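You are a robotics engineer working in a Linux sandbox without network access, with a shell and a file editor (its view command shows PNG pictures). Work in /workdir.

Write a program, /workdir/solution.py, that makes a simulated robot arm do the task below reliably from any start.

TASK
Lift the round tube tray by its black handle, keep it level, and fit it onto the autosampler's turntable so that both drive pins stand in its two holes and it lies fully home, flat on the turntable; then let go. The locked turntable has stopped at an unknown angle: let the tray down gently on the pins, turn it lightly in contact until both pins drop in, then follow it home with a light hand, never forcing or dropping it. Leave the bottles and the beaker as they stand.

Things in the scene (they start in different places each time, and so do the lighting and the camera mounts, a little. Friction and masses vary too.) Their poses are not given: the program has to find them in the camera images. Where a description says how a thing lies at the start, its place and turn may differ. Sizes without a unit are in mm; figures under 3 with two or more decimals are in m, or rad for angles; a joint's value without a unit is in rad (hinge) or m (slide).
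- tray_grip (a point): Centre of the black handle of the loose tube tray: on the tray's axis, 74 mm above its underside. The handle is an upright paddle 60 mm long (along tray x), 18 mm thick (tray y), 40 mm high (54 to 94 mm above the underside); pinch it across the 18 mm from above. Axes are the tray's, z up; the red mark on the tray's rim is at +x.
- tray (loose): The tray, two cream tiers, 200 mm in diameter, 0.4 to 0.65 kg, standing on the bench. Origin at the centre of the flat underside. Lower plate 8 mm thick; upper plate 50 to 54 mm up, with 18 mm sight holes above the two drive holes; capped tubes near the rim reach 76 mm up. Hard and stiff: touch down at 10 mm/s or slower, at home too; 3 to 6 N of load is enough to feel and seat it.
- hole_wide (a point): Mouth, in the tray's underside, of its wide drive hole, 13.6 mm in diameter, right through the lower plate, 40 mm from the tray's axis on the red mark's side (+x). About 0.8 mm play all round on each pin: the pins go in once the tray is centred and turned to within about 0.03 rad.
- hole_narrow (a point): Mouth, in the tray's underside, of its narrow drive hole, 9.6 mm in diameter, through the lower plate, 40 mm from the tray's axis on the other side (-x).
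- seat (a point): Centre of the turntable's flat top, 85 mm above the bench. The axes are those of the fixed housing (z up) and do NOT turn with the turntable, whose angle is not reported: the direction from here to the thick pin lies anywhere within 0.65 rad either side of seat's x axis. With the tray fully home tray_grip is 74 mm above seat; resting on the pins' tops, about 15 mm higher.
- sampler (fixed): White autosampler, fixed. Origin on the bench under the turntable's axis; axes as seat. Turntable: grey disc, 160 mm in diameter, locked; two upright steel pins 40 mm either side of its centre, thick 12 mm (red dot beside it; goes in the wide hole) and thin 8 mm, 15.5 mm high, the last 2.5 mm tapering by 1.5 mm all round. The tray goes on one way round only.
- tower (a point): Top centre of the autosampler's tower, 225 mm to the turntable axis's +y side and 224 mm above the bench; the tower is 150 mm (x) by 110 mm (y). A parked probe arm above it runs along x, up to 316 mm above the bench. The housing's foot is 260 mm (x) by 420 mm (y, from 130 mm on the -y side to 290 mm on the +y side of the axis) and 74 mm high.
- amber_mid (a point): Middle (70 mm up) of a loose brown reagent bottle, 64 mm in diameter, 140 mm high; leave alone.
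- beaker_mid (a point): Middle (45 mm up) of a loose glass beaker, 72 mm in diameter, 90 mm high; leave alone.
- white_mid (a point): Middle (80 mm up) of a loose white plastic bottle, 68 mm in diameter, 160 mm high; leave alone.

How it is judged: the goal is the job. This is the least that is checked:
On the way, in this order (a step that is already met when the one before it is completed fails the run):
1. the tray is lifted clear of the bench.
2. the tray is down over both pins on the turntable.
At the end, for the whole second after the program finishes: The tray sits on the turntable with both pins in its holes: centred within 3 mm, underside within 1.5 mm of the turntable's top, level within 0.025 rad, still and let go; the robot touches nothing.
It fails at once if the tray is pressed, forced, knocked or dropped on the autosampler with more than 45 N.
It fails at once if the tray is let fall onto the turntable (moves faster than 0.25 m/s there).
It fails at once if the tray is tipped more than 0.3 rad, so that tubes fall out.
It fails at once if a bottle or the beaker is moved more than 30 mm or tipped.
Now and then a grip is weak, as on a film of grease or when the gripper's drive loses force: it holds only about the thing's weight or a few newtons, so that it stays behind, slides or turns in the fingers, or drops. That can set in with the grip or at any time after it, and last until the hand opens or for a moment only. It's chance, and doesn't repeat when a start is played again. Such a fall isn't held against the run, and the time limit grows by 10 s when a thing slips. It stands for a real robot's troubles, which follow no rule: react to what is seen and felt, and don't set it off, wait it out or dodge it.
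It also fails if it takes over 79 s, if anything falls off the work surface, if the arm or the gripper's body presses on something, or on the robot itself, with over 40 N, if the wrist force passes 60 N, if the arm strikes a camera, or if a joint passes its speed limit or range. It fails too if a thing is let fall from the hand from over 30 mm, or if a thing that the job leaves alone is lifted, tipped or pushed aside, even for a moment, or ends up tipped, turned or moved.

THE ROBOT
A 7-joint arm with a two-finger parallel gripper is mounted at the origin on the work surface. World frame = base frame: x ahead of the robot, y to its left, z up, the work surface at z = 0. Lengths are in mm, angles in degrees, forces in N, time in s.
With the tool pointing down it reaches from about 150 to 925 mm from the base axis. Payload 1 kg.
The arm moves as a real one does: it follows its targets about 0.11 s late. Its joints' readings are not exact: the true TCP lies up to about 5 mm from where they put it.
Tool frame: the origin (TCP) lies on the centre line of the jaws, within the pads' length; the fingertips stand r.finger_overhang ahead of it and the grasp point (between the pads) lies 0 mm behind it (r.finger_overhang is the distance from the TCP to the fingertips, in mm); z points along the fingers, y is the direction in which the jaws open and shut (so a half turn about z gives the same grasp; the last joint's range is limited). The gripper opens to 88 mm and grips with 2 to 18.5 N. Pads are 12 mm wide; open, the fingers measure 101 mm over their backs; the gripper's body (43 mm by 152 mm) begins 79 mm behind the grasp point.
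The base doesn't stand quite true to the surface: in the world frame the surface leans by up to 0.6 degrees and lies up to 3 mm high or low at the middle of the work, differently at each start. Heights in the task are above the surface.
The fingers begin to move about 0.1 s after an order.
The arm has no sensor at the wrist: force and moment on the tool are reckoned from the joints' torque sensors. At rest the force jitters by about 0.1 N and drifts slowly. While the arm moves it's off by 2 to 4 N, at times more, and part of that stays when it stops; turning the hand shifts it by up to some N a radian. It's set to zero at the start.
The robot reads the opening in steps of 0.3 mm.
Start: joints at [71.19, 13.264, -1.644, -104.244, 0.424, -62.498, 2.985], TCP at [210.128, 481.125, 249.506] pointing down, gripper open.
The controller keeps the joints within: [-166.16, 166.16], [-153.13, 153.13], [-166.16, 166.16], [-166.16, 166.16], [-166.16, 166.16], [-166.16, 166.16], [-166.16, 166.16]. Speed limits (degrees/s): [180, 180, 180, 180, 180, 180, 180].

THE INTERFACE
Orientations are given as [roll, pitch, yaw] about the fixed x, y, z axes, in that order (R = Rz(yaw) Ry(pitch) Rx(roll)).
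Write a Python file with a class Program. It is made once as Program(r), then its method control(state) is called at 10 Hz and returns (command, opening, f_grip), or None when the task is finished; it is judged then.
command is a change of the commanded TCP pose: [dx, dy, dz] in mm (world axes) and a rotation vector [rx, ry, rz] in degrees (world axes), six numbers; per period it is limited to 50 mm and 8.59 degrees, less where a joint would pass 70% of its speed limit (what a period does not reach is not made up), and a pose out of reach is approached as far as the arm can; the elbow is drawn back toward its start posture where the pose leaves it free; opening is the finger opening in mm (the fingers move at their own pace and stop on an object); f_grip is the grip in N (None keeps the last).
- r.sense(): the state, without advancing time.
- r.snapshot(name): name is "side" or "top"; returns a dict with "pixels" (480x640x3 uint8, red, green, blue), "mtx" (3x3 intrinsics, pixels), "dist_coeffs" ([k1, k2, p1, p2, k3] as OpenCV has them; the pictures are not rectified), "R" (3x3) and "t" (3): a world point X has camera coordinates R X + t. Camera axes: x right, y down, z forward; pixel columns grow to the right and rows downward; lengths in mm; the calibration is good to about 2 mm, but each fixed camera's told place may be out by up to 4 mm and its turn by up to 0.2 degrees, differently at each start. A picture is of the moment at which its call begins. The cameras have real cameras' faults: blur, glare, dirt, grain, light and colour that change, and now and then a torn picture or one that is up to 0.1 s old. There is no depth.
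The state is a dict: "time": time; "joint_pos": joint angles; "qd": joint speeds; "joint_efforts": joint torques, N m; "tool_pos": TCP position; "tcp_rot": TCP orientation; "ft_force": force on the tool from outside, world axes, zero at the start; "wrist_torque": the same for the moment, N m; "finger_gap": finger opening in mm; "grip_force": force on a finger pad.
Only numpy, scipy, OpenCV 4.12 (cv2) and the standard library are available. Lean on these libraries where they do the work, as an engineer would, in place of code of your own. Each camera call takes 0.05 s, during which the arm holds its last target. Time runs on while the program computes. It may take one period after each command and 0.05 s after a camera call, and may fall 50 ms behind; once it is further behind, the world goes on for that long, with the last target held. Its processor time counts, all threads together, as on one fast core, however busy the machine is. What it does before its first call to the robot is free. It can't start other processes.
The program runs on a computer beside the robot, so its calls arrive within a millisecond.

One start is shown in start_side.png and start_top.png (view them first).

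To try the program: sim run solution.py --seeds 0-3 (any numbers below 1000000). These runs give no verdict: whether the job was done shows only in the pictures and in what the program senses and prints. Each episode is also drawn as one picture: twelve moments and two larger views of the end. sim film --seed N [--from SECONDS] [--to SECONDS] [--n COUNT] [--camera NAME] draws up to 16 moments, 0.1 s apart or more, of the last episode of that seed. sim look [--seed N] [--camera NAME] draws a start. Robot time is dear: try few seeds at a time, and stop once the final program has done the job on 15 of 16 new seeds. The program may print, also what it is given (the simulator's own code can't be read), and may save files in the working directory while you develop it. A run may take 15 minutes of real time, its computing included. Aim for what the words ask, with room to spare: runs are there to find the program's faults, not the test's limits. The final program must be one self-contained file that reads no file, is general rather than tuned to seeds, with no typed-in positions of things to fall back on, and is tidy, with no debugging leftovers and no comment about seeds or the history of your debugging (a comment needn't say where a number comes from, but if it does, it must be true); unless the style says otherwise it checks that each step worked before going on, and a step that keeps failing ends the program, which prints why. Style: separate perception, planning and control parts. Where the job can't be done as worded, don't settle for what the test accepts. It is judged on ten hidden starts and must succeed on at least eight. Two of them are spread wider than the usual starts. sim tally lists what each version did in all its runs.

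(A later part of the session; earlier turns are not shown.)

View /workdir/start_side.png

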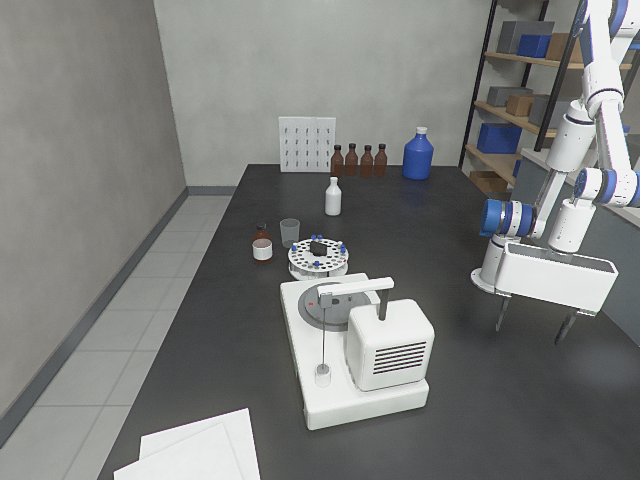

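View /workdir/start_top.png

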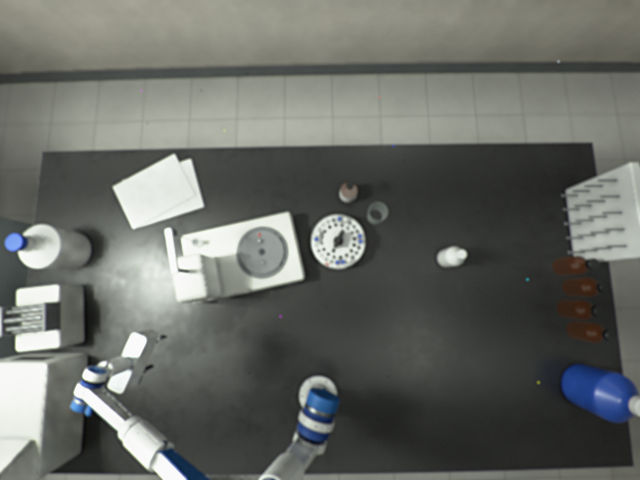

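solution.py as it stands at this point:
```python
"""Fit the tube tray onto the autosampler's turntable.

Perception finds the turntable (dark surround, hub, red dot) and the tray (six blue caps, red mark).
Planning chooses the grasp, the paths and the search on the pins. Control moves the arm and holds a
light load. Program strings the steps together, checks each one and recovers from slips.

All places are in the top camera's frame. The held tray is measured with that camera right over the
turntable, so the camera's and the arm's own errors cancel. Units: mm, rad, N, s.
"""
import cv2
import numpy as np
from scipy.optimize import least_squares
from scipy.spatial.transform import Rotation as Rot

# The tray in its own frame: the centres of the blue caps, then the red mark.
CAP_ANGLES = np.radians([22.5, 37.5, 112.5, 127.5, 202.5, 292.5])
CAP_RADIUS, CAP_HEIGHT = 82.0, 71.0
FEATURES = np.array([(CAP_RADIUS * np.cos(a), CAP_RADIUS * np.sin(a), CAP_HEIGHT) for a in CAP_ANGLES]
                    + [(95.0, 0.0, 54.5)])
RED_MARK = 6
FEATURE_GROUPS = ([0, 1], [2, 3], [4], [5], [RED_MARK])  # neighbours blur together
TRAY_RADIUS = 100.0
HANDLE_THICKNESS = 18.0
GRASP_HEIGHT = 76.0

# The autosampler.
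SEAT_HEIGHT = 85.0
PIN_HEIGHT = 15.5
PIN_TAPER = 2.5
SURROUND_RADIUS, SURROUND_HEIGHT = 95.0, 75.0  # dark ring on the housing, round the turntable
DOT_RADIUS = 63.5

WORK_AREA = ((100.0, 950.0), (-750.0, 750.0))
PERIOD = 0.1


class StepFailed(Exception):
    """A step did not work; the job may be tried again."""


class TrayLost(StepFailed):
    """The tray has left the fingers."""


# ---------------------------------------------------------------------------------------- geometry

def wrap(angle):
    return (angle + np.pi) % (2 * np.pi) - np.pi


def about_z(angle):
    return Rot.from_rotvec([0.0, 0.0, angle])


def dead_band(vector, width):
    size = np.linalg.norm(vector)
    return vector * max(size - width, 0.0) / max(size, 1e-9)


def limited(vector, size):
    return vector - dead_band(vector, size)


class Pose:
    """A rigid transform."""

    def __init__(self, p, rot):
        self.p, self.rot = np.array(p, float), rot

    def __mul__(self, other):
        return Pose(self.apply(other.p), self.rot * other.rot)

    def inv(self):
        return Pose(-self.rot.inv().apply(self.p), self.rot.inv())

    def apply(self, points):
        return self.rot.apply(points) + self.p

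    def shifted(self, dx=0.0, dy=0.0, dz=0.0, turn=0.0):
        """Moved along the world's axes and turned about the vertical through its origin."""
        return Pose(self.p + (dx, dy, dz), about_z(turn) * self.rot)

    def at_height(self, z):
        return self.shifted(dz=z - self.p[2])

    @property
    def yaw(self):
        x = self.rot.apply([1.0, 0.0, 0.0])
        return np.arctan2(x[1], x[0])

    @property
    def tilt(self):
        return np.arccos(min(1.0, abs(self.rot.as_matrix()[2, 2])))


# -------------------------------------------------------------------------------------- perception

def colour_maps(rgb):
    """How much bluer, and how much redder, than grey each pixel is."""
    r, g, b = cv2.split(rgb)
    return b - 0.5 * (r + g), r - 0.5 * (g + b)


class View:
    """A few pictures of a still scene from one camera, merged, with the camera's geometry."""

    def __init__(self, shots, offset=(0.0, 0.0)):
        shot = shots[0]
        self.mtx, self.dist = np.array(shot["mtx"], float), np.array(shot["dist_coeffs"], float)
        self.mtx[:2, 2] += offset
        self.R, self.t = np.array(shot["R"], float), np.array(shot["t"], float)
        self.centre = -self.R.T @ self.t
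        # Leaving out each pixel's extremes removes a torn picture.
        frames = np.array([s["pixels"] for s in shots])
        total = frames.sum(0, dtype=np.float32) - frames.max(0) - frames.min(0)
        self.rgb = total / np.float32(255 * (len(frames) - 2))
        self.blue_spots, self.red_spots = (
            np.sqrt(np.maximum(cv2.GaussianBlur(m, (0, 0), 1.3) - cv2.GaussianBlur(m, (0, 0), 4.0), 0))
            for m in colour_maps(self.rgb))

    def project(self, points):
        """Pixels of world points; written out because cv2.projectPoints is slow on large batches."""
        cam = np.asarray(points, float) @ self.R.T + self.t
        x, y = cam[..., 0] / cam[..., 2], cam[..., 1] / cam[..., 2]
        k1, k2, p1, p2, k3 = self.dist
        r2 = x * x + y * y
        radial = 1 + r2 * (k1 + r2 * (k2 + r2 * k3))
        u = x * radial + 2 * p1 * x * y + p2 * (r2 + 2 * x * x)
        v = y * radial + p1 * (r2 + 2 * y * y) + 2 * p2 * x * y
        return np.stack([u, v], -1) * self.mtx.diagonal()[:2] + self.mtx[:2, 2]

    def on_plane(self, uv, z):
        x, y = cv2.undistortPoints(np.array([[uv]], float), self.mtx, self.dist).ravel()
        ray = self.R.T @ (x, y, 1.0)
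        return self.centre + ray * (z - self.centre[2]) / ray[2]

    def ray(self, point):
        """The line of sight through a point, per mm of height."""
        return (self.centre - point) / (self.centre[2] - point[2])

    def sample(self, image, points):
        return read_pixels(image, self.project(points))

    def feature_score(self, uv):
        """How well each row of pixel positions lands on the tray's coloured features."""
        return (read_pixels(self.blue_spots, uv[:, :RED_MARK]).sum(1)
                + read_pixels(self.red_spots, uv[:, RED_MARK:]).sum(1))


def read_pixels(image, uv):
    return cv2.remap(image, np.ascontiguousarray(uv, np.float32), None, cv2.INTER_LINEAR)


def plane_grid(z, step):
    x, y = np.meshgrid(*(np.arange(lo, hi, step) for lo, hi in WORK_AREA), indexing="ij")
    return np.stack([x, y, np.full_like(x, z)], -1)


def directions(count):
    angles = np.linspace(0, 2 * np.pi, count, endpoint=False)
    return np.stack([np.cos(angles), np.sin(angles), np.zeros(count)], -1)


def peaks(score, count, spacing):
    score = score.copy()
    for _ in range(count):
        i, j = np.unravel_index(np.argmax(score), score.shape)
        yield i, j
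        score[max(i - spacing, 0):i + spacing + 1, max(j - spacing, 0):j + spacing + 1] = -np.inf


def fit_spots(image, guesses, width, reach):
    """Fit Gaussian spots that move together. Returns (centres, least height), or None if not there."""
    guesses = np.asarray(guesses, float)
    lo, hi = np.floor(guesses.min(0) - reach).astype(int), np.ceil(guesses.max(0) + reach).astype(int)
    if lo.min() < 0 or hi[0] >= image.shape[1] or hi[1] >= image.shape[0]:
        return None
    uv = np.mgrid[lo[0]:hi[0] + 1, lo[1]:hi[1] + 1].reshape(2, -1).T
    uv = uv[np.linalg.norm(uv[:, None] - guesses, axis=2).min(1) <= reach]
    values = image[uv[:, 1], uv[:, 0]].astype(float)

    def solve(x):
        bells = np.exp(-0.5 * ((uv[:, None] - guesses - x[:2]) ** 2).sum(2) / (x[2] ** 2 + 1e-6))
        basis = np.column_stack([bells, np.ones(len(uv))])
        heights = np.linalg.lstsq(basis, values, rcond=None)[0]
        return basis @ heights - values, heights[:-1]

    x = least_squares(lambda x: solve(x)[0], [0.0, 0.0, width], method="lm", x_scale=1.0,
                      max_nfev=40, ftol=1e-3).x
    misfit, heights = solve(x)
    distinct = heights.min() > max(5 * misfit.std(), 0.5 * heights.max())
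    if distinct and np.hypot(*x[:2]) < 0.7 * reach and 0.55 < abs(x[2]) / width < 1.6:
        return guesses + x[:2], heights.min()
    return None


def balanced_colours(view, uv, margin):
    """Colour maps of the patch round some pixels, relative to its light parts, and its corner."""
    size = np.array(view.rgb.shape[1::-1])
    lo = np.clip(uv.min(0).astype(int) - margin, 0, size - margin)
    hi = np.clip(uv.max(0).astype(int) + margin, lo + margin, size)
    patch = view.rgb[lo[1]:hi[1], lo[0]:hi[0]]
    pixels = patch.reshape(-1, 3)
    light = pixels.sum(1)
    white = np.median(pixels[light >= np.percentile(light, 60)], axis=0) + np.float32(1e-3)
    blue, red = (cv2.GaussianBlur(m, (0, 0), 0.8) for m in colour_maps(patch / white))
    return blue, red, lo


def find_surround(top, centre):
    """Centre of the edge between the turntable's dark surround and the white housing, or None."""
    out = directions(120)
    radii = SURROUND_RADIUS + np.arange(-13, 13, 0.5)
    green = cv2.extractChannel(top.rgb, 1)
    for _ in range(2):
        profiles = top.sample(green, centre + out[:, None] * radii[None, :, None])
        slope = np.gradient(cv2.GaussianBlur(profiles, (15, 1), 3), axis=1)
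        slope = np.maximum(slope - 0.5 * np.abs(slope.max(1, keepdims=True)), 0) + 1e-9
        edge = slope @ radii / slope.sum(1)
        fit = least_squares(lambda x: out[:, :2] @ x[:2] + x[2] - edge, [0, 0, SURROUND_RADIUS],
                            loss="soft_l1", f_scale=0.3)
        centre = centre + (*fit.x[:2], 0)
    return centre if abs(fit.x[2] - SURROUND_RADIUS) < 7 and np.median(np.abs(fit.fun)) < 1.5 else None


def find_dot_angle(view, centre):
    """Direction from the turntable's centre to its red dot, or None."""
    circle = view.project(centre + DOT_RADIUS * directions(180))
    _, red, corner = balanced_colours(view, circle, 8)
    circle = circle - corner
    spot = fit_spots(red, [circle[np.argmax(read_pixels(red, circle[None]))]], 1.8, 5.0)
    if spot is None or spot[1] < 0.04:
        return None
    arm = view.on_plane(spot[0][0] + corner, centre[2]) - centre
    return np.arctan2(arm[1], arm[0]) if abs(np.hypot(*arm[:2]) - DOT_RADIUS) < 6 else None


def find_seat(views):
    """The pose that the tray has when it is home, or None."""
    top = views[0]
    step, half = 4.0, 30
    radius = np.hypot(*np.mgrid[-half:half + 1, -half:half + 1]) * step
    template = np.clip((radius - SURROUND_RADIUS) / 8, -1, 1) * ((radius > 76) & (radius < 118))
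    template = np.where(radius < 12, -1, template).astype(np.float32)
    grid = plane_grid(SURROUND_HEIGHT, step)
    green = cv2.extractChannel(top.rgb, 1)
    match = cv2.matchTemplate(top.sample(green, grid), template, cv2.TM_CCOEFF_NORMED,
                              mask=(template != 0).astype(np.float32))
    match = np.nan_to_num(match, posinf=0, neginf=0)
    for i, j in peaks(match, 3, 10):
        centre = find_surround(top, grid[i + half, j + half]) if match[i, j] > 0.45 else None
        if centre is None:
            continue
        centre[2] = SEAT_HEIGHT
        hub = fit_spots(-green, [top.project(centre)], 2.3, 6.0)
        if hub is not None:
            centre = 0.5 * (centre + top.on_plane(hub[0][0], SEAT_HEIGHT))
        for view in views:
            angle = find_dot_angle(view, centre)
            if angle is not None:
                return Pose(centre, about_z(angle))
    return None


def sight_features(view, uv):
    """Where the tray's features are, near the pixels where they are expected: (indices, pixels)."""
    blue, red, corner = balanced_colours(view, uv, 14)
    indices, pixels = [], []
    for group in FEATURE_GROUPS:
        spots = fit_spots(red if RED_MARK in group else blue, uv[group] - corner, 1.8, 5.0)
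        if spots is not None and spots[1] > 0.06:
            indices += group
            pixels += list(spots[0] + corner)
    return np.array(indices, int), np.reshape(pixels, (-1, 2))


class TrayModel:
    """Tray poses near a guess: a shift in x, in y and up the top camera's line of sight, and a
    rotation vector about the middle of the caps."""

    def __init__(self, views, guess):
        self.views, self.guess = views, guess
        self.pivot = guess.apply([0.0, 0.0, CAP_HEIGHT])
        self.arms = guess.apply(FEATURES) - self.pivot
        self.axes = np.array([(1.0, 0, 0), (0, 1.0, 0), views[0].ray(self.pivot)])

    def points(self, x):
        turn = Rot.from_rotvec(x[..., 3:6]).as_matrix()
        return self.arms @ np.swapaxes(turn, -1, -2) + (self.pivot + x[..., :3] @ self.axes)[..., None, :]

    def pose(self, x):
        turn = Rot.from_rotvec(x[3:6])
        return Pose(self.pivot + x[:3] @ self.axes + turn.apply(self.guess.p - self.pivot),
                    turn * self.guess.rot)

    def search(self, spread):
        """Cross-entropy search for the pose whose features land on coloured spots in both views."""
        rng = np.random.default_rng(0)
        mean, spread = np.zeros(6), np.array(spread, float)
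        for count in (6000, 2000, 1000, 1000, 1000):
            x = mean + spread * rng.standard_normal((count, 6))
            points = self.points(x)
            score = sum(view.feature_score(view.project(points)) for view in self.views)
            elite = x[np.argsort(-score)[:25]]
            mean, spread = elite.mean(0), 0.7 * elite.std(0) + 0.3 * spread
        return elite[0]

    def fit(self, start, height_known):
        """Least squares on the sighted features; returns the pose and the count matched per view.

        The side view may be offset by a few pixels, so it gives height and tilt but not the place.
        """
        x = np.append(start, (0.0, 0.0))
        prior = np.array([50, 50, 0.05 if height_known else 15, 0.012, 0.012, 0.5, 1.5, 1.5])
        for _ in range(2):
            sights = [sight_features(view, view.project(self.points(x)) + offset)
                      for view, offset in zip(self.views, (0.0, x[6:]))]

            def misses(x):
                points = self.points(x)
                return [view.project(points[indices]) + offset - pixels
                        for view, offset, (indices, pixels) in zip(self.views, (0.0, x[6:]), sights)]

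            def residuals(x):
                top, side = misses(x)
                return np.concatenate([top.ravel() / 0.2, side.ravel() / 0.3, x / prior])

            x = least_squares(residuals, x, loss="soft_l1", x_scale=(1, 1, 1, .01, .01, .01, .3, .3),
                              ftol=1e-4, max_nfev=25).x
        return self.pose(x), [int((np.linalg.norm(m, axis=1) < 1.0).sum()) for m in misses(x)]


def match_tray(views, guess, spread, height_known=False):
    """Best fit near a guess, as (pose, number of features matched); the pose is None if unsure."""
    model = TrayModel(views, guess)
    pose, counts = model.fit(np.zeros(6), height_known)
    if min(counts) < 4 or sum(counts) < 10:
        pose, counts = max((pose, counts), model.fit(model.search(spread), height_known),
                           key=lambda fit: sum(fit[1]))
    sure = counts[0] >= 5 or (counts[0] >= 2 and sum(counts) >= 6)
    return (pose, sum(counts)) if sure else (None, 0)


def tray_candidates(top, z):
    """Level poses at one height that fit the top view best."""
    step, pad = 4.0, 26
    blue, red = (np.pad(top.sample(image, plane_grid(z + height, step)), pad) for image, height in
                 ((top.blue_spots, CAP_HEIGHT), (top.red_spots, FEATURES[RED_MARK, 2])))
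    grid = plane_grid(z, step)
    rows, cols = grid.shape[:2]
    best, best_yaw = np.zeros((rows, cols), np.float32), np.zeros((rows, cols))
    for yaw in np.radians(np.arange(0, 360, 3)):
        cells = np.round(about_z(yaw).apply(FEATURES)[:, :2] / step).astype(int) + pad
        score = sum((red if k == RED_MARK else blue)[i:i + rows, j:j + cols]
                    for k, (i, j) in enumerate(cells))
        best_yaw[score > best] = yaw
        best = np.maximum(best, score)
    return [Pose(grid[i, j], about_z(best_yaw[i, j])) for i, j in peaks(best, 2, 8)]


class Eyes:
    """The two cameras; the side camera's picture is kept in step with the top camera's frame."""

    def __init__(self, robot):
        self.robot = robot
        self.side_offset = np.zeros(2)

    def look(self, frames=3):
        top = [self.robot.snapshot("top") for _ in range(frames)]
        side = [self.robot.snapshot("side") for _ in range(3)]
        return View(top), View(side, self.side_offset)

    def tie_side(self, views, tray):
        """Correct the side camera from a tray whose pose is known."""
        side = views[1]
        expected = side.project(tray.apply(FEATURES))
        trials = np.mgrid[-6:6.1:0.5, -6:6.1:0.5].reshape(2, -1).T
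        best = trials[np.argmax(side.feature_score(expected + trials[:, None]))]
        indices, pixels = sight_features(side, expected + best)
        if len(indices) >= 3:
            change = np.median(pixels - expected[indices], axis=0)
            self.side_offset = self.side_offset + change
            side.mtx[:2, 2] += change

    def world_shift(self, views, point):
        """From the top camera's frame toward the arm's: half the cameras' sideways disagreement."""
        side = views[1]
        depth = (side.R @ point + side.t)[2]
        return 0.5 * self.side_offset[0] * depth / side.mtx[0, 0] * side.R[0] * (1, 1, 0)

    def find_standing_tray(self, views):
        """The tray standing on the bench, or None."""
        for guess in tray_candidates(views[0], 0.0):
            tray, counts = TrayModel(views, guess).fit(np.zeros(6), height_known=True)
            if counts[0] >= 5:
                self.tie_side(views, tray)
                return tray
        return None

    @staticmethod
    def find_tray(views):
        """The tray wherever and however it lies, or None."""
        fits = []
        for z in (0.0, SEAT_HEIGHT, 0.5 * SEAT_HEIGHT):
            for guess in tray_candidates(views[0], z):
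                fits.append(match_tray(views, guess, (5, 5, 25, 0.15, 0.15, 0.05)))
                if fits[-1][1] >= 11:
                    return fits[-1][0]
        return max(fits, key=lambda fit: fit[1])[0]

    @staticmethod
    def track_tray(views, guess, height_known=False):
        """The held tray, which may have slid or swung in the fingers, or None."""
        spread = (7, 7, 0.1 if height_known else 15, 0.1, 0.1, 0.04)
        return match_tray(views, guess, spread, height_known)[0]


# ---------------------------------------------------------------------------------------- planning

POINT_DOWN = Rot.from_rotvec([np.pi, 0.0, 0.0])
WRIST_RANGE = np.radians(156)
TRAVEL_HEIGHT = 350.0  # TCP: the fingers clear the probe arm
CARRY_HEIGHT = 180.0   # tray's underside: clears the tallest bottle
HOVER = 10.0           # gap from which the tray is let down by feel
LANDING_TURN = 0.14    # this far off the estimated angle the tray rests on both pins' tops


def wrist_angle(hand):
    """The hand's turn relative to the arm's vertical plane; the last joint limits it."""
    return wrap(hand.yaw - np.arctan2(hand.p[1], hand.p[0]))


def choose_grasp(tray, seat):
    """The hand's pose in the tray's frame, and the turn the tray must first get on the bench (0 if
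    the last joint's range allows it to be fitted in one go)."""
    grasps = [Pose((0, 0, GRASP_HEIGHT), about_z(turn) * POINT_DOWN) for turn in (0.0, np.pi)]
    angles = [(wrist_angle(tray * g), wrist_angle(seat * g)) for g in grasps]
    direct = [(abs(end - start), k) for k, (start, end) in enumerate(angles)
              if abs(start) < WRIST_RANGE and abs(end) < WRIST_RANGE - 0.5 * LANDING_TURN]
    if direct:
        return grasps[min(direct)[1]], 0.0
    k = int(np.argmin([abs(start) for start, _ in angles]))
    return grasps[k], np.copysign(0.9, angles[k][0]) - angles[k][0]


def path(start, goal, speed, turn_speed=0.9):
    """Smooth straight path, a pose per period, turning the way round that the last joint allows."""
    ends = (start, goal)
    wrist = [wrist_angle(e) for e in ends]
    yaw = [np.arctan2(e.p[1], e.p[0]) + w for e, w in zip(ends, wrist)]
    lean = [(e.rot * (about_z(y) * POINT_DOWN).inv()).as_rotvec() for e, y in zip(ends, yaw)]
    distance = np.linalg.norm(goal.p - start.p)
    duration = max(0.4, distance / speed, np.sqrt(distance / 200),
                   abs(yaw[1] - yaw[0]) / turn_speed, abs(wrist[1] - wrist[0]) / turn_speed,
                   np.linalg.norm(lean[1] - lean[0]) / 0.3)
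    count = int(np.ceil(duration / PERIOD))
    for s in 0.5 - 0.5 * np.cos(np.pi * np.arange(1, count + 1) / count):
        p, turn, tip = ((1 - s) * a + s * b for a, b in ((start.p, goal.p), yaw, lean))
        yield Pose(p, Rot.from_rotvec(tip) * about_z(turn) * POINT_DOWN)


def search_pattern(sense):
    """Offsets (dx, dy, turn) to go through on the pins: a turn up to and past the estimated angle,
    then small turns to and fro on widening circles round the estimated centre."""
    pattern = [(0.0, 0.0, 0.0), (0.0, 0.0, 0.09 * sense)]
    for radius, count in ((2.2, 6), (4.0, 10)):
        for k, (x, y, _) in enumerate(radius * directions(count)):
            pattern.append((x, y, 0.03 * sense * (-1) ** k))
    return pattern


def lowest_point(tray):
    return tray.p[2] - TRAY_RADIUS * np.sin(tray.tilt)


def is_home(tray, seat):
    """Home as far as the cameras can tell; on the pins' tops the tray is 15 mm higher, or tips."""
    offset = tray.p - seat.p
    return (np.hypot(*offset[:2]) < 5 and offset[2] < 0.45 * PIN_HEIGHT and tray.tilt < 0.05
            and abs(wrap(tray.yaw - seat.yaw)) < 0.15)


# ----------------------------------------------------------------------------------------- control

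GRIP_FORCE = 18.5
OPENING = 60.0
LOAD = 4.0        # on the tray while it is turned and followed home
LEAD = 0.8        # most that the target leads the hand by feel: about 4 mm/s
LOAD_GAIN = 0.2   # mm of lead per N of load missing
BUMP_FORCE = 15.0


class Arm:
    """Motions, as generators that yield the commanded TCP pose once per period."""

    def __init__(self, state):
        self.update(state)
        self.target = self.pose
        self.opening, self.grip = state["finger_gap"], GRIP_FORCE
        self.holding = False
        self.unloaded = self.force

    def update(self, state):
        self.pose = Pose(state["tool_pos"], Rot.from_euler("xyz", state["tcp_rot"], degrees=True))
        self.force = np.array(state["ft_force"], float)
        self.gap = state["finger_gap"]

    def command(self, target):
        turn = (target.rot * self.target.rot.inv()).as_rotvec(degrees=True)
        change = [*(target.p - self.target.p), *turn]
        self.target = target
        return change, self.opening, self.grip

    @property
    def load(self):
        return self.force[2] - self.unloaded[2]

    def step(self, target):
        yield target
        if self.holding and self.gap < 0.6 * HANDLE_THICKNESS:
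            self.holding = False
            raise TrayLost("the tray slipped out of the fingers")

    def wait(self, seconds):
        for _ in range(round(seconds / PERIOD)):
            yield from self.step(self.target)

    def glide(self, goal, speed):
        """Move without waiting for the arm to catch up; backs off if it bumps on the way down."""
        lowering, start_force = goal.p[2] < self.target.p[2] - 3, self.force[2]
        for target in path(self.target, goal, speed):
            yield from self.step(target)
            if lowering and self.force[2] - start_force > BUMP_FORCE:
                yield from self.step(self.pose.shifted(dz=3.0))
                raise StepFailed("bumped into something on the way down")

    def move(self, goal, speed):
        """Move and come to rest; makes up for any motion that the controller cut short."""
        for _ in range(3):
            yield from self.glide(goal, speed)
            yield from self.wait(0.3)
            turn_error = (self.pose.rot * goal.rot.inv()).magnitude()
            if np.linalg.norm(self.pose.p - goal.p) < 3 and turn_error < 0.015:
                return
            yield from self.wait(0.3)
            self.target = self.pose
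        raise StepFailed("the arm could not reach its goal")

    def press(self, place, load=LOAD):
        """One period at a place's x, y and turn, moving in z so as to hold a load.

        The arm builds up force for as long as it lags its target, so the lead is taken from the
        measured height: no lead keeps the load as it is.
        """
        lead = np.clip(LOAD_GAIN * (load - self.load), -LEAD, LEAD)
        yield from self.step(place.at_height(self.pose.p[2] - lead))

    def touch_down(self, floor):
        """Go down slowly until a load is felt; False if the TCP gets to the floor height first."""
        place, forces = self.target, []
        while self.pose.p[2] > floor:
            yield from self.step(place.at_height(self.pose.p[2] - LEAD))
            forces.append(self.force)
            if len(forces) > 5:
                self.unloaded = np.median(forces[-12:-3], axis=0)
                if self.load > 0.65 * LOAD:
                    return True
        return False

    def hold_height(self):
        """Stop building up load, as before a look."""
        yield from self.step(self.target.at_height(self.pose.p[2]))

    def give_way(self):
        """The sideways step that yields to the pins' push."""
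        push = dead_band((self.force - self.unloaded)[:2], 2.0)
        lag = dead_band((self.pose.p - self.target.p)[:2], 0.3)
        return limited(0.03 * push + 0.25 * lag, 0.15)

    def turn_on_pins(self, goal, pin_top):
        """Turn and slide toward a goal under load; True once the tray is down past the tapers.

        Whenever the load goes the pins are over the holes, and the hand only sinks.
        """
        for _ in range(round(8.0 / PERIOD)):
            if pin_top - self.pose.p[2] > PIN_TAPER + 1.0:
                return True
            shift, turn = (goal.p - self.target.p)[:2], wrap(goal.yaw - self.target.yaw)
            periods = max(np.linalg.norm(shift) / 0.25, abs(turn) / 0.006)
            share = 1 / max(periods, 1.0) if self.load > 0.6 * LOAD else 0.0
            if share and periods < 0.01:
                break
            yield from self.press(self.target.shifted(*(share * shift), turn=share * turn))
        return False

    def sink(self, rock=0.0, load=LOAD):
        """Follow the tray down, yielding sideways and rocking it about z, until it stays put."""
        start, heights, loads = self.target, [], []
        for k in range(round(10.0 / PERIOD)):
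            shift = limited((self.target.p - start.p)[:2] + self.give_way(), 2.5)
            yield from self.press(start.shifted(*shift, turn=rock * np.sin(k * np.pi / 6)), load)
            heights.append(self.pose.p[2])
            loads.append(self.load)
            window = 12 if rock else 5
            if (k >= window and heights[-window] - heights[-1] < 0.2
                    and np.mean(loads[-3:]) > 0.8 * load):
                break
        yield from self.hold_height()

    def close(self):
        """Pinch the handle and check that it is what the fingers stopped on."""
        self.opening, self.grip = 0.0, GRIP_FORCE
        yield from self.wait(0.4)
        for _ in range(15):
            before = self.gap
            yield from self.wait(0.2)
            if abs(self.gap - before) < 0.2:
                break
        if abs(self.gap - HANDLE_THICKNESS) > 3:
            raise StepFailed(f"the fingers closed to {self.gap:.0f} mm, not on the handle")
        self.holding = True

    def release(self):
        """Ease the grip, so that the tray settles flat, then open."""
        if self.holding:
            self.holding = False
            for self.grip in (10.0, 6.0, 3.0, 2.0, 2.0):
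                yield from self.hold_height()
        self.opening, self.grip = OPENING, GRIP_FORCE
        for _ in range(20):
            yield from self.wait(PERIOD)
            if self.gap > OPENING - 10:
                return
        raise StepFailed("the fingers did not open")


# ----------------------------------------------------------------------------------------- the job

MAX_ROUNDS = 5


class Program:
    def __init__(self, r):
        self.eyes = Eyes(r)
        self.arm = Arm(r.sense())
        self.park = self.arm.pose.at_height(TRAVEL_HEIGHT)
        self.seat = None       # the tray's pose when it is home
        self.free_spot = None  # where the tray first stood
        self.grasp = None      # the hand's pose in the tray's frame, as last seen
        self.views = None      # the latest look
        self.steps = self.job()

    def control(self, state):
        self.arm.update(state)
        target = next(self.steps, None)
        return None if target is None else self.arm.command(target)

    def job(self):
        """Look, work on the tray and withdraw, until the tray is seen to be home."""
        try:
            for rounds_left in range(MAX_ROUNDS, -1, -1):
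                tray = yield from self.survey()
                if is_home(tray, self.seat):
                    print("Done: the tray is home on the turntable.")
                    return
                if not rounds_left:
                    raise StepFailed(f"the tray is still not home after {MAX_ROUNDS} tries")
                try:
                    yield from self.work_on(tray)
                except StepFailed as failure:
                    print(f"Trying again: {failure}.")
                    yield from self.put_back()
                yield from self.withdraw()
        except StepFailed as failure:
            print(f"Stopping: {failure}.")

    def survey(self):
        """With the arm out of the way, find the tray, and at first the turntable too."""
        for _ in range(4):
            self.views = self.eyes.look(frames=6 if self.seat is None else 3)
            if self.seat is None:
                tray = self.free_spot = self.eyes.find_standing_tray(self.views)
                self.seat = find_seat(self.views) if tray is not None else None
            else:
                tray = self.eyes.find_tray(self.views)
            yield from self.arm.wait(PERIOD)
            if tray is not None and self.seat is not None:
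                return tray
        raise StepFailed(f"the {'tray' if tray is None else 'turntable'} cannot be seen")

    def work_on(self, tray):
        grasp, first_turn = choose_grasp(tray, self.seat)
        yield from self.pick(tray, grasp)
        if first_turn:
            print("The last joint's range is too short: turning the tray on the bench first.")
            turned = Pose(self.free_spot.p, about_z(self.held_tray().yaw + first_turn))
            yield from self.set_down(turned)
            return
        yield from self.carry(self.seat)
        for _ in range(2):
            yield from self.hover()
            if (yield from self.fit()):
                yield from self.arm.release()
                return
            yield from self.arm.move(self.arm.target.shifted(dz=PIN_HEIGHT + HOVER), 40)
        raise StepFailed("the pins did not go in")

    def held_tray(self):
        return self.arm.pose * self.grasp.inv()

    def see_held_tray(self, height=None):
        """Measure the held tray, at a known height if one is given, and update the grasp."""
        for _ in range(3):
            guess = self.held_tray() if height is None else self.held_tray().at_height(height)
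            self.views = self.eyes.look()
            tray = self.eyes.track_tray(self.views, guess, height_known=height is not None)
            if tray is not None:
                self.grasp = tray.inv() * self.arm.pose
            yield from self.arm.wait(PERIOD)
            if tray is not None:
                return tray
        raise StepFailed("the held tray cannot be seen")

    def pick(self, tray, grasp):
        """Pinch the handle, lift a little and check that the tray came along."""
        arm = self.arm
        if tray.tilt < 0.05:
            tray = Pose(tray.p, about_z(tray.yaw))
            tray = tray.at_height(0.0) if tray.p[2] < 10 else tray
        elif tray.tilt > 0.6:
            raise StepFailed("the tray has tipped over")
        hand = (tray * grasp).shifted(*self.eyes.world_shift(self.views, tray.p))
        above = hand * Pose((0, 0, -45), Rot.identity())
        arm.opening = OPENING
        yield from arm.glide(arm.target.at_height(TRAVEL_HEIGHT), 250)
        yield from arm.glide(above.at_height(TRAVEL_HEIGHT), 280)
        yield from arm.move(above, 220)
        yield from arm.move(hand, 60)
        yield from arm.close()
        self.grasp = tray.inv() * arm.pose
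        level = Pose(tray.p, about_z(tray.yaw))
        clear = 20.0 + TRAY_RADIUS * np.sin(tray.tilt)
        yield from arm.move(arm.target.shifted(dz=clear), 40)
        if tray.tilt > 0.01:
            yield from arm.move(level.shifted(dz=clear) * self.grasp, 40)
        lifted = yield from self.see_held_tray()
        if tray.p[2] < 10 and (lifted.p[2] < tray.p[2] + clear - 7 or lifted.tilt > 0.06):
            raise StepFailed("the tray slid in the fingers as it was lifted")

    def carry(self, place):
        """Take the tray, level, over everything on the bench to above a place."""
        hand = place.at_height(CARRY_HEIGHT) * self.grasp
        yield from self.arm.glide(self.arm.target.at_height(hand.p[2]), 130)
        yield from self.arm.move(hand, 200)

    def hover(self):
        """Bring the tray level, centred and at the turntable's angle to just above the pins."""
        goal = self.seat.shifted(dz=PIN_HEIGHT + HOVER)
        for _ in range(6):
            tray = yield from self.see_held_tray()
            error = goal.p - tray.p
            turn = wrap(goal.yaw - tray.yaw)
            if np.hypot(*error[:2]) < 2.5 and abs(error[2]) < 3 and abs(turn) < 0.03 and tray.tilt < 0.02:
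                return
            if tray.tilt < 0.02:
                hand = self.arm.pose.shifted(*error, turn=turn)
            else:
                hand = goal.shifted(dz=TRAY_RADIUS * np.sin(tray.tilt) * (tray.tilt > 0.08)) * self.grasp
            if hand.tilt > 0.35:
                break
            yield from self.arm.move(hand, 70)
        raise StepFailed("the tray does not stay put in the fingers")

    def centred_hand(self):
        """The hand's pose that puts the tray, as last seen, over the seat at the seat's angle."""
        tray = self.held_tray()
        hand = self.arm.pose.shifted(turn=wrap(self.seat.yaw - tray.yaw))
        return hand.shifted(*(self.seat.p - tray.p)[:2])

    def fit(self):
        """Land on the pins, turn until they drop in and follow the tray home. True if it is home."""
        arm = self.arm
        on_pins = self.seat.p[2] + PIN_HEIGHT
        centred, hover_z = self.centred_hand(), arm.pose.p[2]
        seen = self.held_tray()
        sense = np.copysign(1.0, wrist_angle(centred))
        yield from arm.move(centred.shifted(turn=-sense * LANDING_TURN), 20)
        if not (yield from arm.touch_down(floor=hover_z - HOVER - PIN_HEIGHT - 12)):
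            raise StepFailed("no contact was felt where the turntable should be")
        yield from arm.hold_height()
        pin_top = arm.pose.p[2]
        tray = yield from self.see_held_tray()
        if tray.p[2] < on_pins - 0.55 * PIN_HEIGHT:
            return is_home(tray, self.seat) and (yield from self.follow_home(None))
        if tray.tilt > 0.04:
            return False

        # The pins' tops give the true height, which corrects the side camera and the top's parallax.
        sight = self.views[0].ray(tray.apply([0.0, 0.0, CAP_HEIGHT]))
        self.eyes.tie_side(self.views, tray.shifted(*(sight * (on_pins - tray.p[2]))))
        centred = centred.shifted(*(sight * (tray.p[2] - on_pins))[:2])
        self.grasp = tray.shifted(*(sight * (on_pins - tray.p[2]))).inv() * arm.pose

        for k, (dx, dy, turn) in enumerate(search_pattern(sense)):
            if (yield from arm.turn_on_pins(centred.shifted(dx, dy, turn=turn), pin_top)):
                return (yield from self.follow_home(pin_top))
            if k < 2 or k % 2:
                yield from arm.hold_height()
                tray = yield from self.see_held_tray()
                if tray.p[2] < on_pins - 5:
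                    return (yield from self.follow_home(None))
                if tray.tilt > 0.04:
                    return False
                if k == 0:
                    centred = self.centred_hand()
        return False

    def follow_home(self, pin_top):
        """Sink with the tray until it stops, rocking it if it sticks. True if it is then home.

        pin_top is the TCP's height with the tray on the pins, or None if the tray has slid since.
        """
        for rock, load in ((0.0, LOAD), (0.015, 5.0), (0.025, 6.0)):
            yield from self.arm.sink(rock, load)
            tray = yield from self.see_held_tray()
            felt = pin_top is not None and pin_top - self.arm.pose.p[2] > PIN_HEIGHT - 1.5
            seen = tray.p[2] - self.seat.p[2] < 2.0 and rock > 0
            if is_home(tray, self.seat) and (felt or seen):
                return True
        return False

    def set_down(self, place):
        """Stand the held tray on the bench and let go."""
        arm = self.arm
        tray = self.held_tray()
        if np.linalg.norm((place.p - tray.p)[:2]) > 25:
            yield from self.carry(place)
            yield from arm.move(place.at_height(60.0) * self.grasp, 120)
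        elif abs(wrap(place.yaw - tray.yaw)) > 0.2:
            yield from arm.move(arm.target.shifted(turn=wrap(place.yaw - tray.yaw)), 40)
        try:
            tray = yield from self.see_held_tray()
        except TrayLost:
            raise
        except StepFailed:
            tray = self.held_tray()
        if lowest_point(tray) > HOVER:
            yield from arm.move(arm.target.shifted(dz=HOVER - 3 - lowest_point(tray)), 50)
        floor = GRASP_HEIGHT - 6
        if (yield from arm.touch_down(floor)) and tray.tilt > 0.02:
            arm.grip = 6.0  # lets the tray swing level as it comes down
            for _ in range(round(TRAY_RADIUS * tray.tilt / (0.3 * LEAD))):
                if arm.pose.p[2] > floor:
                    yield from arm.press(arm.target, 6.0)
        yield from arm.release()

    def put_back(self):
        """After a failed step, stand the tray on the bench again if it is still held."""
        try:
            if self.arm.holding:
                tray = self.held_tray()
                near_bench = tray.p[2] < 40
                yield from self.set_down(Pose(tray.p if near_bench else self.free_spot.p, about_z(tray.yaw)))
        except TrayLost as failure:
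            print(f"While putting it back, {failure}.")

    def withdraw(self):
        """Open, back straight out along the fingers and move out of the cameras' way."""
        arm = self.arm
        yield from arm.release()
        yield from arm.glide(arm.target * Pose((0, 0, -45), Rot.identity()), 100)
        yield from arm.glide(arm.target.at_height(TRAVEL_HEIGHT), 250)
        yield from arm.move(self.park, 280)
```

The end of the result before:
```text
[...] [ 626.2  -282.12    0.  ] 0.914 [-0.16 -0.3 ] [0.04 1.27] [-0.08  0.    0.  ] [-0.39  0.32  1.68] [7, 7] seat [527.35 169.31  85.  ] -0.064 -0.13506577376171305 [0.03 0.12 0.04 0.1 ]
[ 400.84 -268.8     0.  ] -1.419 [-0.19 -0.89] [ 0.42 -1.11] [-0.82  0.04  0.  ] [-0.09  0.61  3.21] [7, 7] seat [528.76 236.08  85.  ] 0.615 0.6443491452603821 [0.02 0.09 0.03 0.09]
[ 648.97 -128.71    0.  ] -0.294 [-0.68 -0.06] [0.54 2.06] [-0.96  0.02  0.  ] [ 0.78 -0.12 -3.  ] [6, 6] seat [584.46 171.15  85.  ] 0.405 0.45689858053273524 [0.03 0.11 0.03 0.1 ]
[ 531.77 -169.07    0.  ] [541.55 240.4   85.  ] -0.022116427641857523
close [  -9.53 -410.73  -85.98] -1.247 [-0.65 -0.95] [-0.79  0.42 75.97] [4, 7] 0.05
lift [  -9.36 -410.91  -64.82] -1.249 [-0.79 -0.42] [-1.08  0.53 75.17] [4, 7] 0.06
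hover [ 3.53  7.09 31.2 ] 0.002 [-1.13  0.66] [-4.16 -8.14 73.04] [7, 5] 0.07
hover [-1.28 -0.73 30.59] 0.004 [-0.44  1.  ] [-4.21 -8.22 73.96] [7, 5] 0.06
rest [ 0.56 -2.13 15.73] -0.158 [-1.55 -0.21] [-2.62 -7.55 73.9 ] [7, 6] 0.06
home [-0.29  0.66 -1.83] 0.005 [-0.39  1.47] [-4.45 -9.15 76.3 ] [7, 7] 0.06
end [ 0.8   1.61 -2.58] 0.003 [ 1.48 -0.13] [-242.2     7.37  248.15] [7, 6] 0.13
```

```bash
cd /workdir; python3 - <<'E'
s=open('solution.py').read()
def rep(a,b):
    global s
    assert s.count(a)==1,(a,s.count(a)); s=s.replace(a,b)
rep('''    def fit(self, start, height_known):''','''    def fit(self, start, height_known, level=False):''')
rep('''        prior = np.array([50, 50, 0.05 if height_known else 15, 0.012, 0.012, 0.5, 1.5, 1.5])
''','''        lean = 2e-4 if level else 0.015
        prior = np.array([50, 50, 0.02 if height_known else 15, lean, lean, 0.5, 1.5, 1.5])
''')
rep('''    sure = counts[0]''','''    if pose.tilt < SEEN_TILT:
        level = pose.levelled().shifted(*(pose.apply([0.0, 0.0, CAP_HEIGHT]) - pose.p - (0, 0, CAP_HEIGHT)))
        pose, counts = TrayModel(views, level).fit(np.zeros(6), height_known, level=True)
        pose = pose.levelled()
    sure = counts[0]''')
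rep('''    @property
    def yaw(self):''','''    def levelled(self):
        return Pose(self.p, about_z(self.yaw))

    @property
    def yaw(self):''')
rep('''PERIOD = 0.1
''','''SEEN_TILT = 0.03  # the cameras cannot tell a smaller tilt from level
PERIOD = 0.1
''')
rep("fit(np.zeros(6), height_known=True)","fit(np.zeros(6), height_known=True, level=True)")
rep('''                self.tie_side(views, tray)
                return tray
''','''                self.tie_side(views, tray)
                return tray.levelled()
''')
rep('''            tray = Pose(tray.p, about_z(tray.yaw))
            tray = tray.at_height(0.0) if tray.p[2] < 10 else tray
''','''            tray = tray.levelled().at_height(0.0 if tray.p[2] < 10 else tray.p[2])
''')
rep('''        level = Pose(tray.p, about_z(tray.yaw))
''','')
rep("level.shifted(dz=clear)","tray.levelled().shifted(dz=clear)")
open('solution.py','w').write(s)
E
cat > wrap.py <<'E'

import pickle,os,traceback
np.set_printoptions(precision=2,suppress=True,linewidth=170)
_P=Program
_fs=find_seat
def find_seat(v):
    s=_fs(v)
    return s and s.shifted(INJ[0],INJ[1],turn=INJ[2])
class Program(_P):
    def __init__(s,r):
        s.log=[]; s.shots=[]; s.tag='start'; s.st=r.sense()
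        class R:
            def sense(_): return r.sense()
            def snapshot(_,n):
                x=r.snapshot(n)
                if not s.shots or s.shots[-1][1] is not s.st: s.shots.append((s.tag,s.st,{'top':[],'side':[]}))
                s.shots[-1][2][n].append(x); return x
        super().__init__(R())
    def see_held_tray(s,*a,**k):
        t=yield from super().see_held_tray(*a,**k)
        print('  %.1f %s see'%(s.st['time'],s.tag),t.p-s.seat.p,'%.3f tilt %.3f'%(wrap(t.yaw-s.seat.yaw),t.tilt),s.grasp.p,'z %.1f'%s.arm.pose.p[2])
        return t
    def survey(s):
        t=yield from super().survey()
        print('  %.1f survey'%s.st['time'],t.p,'%.2f'%t.yaw,'seat',s.seat.p,'%.2f'%s.seat.yaw,'rel',t.p-s.seat.p,'%.3f tilt %.3f'%(wrap(t.yaw-s.seat.yaw),t.tilt))
        return t
    def control(s,st):
        s.st=st; s.log.append((s.tag,st,s.arm.target.p,s.arm.target.yaw))
        try: c=super().control(st)
        except Exception: print(traceback.format_exc()); c=None
        g=s.steps; n=[]
        while g is not None: n.append(g.__name__); g=getattr(g,'gi_yieldfrom',None)
        s.tag='/'.join([x for x in n if x not in('job','work_on','step','wait','press','glide','see_held_tray')])
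        if c is not None and HOOK: c=HOOK(s,st,c)
        if c is None or (st['time']>77 and len(s.log)%10==0):
            pickle.dump((s.log,s.shots),open('/workdir/data/r_%d.pkl'%os.getpid(),'wb'))
            if c is None: print('  log',os.getpid(),'max|q7| %.0f'%max(abs(l[1]['joint_pos'][6]) for l in s.log))
        return c
E
cat > mk.sh <<'E'
(cat solution.py; echo "INJ=${1:-(0,0,0)}"; echo "HOOK=None"; [ -n "$2" ] && cat $2; cat wrap.py) > dev.py
E
bash mk.sh; sim run dev.py --seeds 0,2,8,9
```

```text
seed 0: stopped at 79.00 s: out of time (79.0 s, 0.88 s of it while the program computed)
  peaks (forces smoothed over 0.04 s; joint_speed as a share of its limit): {'wrist_N': 4.77, 'joint_speed': 0.34}
  printed:
      0.7 survey [520.03 -94.82   0.  ] -3.00 seat [563.08 168.63  85.  ] 0.18 rel [ -43.05 -263.45  -85.  ] 3.105 tilt 0.000
      8.3 pick see [ -44.18 -258.68  -62.88] 3.117 tilt 0.000 [ 1.58  4.16 74.26] z 96.6
    The last joint's range is too short: turning the tray on the bench first.
      9.8 set_down see [ -43.7  -260.99  -60.8 ] -2.587 tilt 0.000 [ 2.44  0.22 72.25] z 96.6
      17.8 survey [519.52 -92.57   6.94] -2.41 seat [563.08 168.63  85.  ] 0.18 rel [ -43.56 -261.2   -78.06] -2.593 tilt 0.000
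      26.6 pick see [ -44.57 -259.62  -56.37] -2.589 tilt 0.000 [ 1.69  0.   67.63] z 96.5
      31.5 hover see [11.19  6.09 91.96] 0.004 tilt 0.000 [-10.32  -3.86  71.12] z 248.0
      33.2 hover see [-0.36  1.22 22.88] -0.001 tilt 0.000 [-10.43  -4.61  73.68] z 181.8
      37.1 fit see [ 0.5   1.08 19.42] 0.141 tilt 0.000 [-11.29  -3.76  73.35] z 177.9
      45.6 fit see [ 0.49  1.4  17.84] 0.142 tilt 0.000 [-11.62  -3.99  74.97] z 177.9
      54.2 fit see [ 0.54  1.34 17.98] 0.141 tilt 0.000 [-11.57  -3.93  74.82] z 177.8
      64.6 fit see [ 1.56  0.43 18.98] 0.024 tilt 0.000 [-10.95  -4.32  73.63] z 177.7
seed 2: ran (35.88 s, 0.62 s of it while the program computed)
  peaks (forces smoothed over 0.04 s; joint_speed as a share of its limit): {'wrist_N': 5.73, 'joint_speed': 0.36}
  printed:
      0.7 survey [ 626.02 -282.14    0.  ] 0.91 seat [527.29 169.41  85.  ] -0.07 rel [  98.73 -451.55  -85.  ] 0.983 tilt 0.000
      9.1 pick see [ 101.07 -453.42  -61.53] 0.984 tilt 0.000 [ 0.07  2.9  72.45] z 96.3
      13.5 hover see [-1.58  6.36 93.07] 0.001 tilt 0.000 [ 2.05 -3.64 74.52] z 252.5
      15.3 hover see [ 1.17  0.54 24.06] -0.002 tilt 0.000 [ 1.24 -3.81 76.03] z 184.9
      18.8 fit see [ 0.05 -0.64 17.78] 0.141 tilt 0.000 [ 0.92 -3.35 75.92] z 178.7
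      25.4 fit/follow_home see [0.11 0.19 8.74] 0.015 tilt 0.000 [ 0.9  -4.39 76.46] z 170.2
      29.7 fit/follow_home see [ 0.3  -0.21  1.43] 0.016 tilt 0.000 [ 0.8  -4.25 76.92] z 163.3
      34.6 survey [526.96 169.09  88.28] -0.05 seat [527.29 169.41  85.  ] -0.07 rel [-0.33 -0.32  3.28] 0.014 tilt 0.000
    Done: the tray is home on the turntable.
      log 13643 max|q7| 80
seed 8: ran (57.48 s, 1.72 s of it while the program computed)
  peaks (forces smoothed over 0.04 s; joint_speed as a share of its limit): {'wrist_N': 4.81, 'joint_speed': 0.23}
  printed:
      0.7 survey [ 400.88 -268.18    0.  ] -1.42 seat [528.79 236.07  85.  ] 0.62 rel [-127.91 -504.25  -85.  ] -2.035 tilt 0.000
      8.8 pick see [-127.51 -504.41  -64.96] -2.028 tilt 0.000 [-0.19 -0.81 76.41] z 96.4
      13.4 hover see [-2.85 -2.48 99.77] -0.001 tilt 0.000 [ 3.33 -0.67 72.03] z 256.8
      15.3 hover see [-0.72  0.14 25.56] 0.005 tilt 0.000 [ 3.31 -0.82 71.84] z 182.8
      21.5 fit see [ 0.13  0.75 16.45] -0.147 tilt 0.000 [ 3.25 -1.01 74.  ] z 175.5
      30.1 fit see [ 0.2   1.48 11.55] -0.042 tilt 0.000 [ 2.29 -1.86 78.01] z 174.6
      38.7 fit see [ 0.02  0.55 12.35] -0.025 tilt 0.000 [ 2.84 -1.43 76.89] z 173.7
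      50.7 fit/follow_home see [ 0.37 -0.29 -0.47] -0.017 tilt 0.000 [ 2.57 -1.3  75.79] z 160.4
      56.2 survey [529.28 235.55  83.22] 0.62 seat [528.79 236.07  85.  ] 0.62 rel [ 0.49 -0.52 -1.78] 0.007 tilt 0.000
    Done: the tray is home on the turntable.
      log 13648 max|q7| 50
seed 9: stopped at 77.83 s: the program stopped with an error, or used up its computing time (77.83 s, 3.08 s of it while the program computed)
  peaks (forces smoothed over 0.04 s; joint_speed as a share of its limit): {'wrist_N': 6.18, 'joint_speed': 0.24}
  printed:
    Traceback (most recent call last):
      File "/workdir/dev.py", line 918, in control
        pickle.dump((s.log,s.shots),open('/workdir/data/r_%d.pkl'%os.getpid(),'wb'))
        ~~~~~~~~~~~^^^^^^^^^^^^^^^^^^^^^^^^^^^^^^^^^^^^^^^^^^^^^^^^^^^^^^^^^^^^^^^^^
    OSError: [Errno 27] File too large
      0.7 survey [ 648.99 -128.25   -0.  ] -0.29 seat [584.47 171.14  85.  ] 0.41 rel [  64.53 -299.38  -85.  ] -0.702 tilt 0.000
    Trying again: the held tray cannot be seen.
      20.0 survey [ 651.18 -122.04   -0.14] -0.29 seat [584.47 171.14  85.  ] 0.41 rel [  66.71 -293.17  -85.14] -0.696 tilt 0.000
    Trying again: the held tray cannot be seen.
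      39.0 survey [ 654.32 -116.16   -3.34] -0.28 seat [584.47 171.14  85.  ] 0.41 rel [  69.85 -287.3   -88.34] -0.686 tilt 0.000
    Trying again: the held tray cannot be seen.
      58.2 survey [ 655.01 -109.74    1.28] -0.27 seat [584.47 171.14  85.  ] 0.41 rel [  70.54 -280.88  -83.72] -0.676 tilt 0.000
    Trying again: the held tray cannot be seen.
      77.2 survey [ 657.64 -104.07   -2.68] -0.26 seat [584.47 171.14  85.  ] 0.41 rel [  73.17 -275.21  -87.68] -0.669 tilt 0.000
seed 0 drawn, picture: /workdir/pics/film_13_0.png
seed 2 drawn, picture: /workdir/pics/film_13_2.png
seed 8 drawn, picture: /workdir/pics/film_13_8.png
seed 9 drawn, picture: /workdir/pics/film_13_9.png
4 run
```

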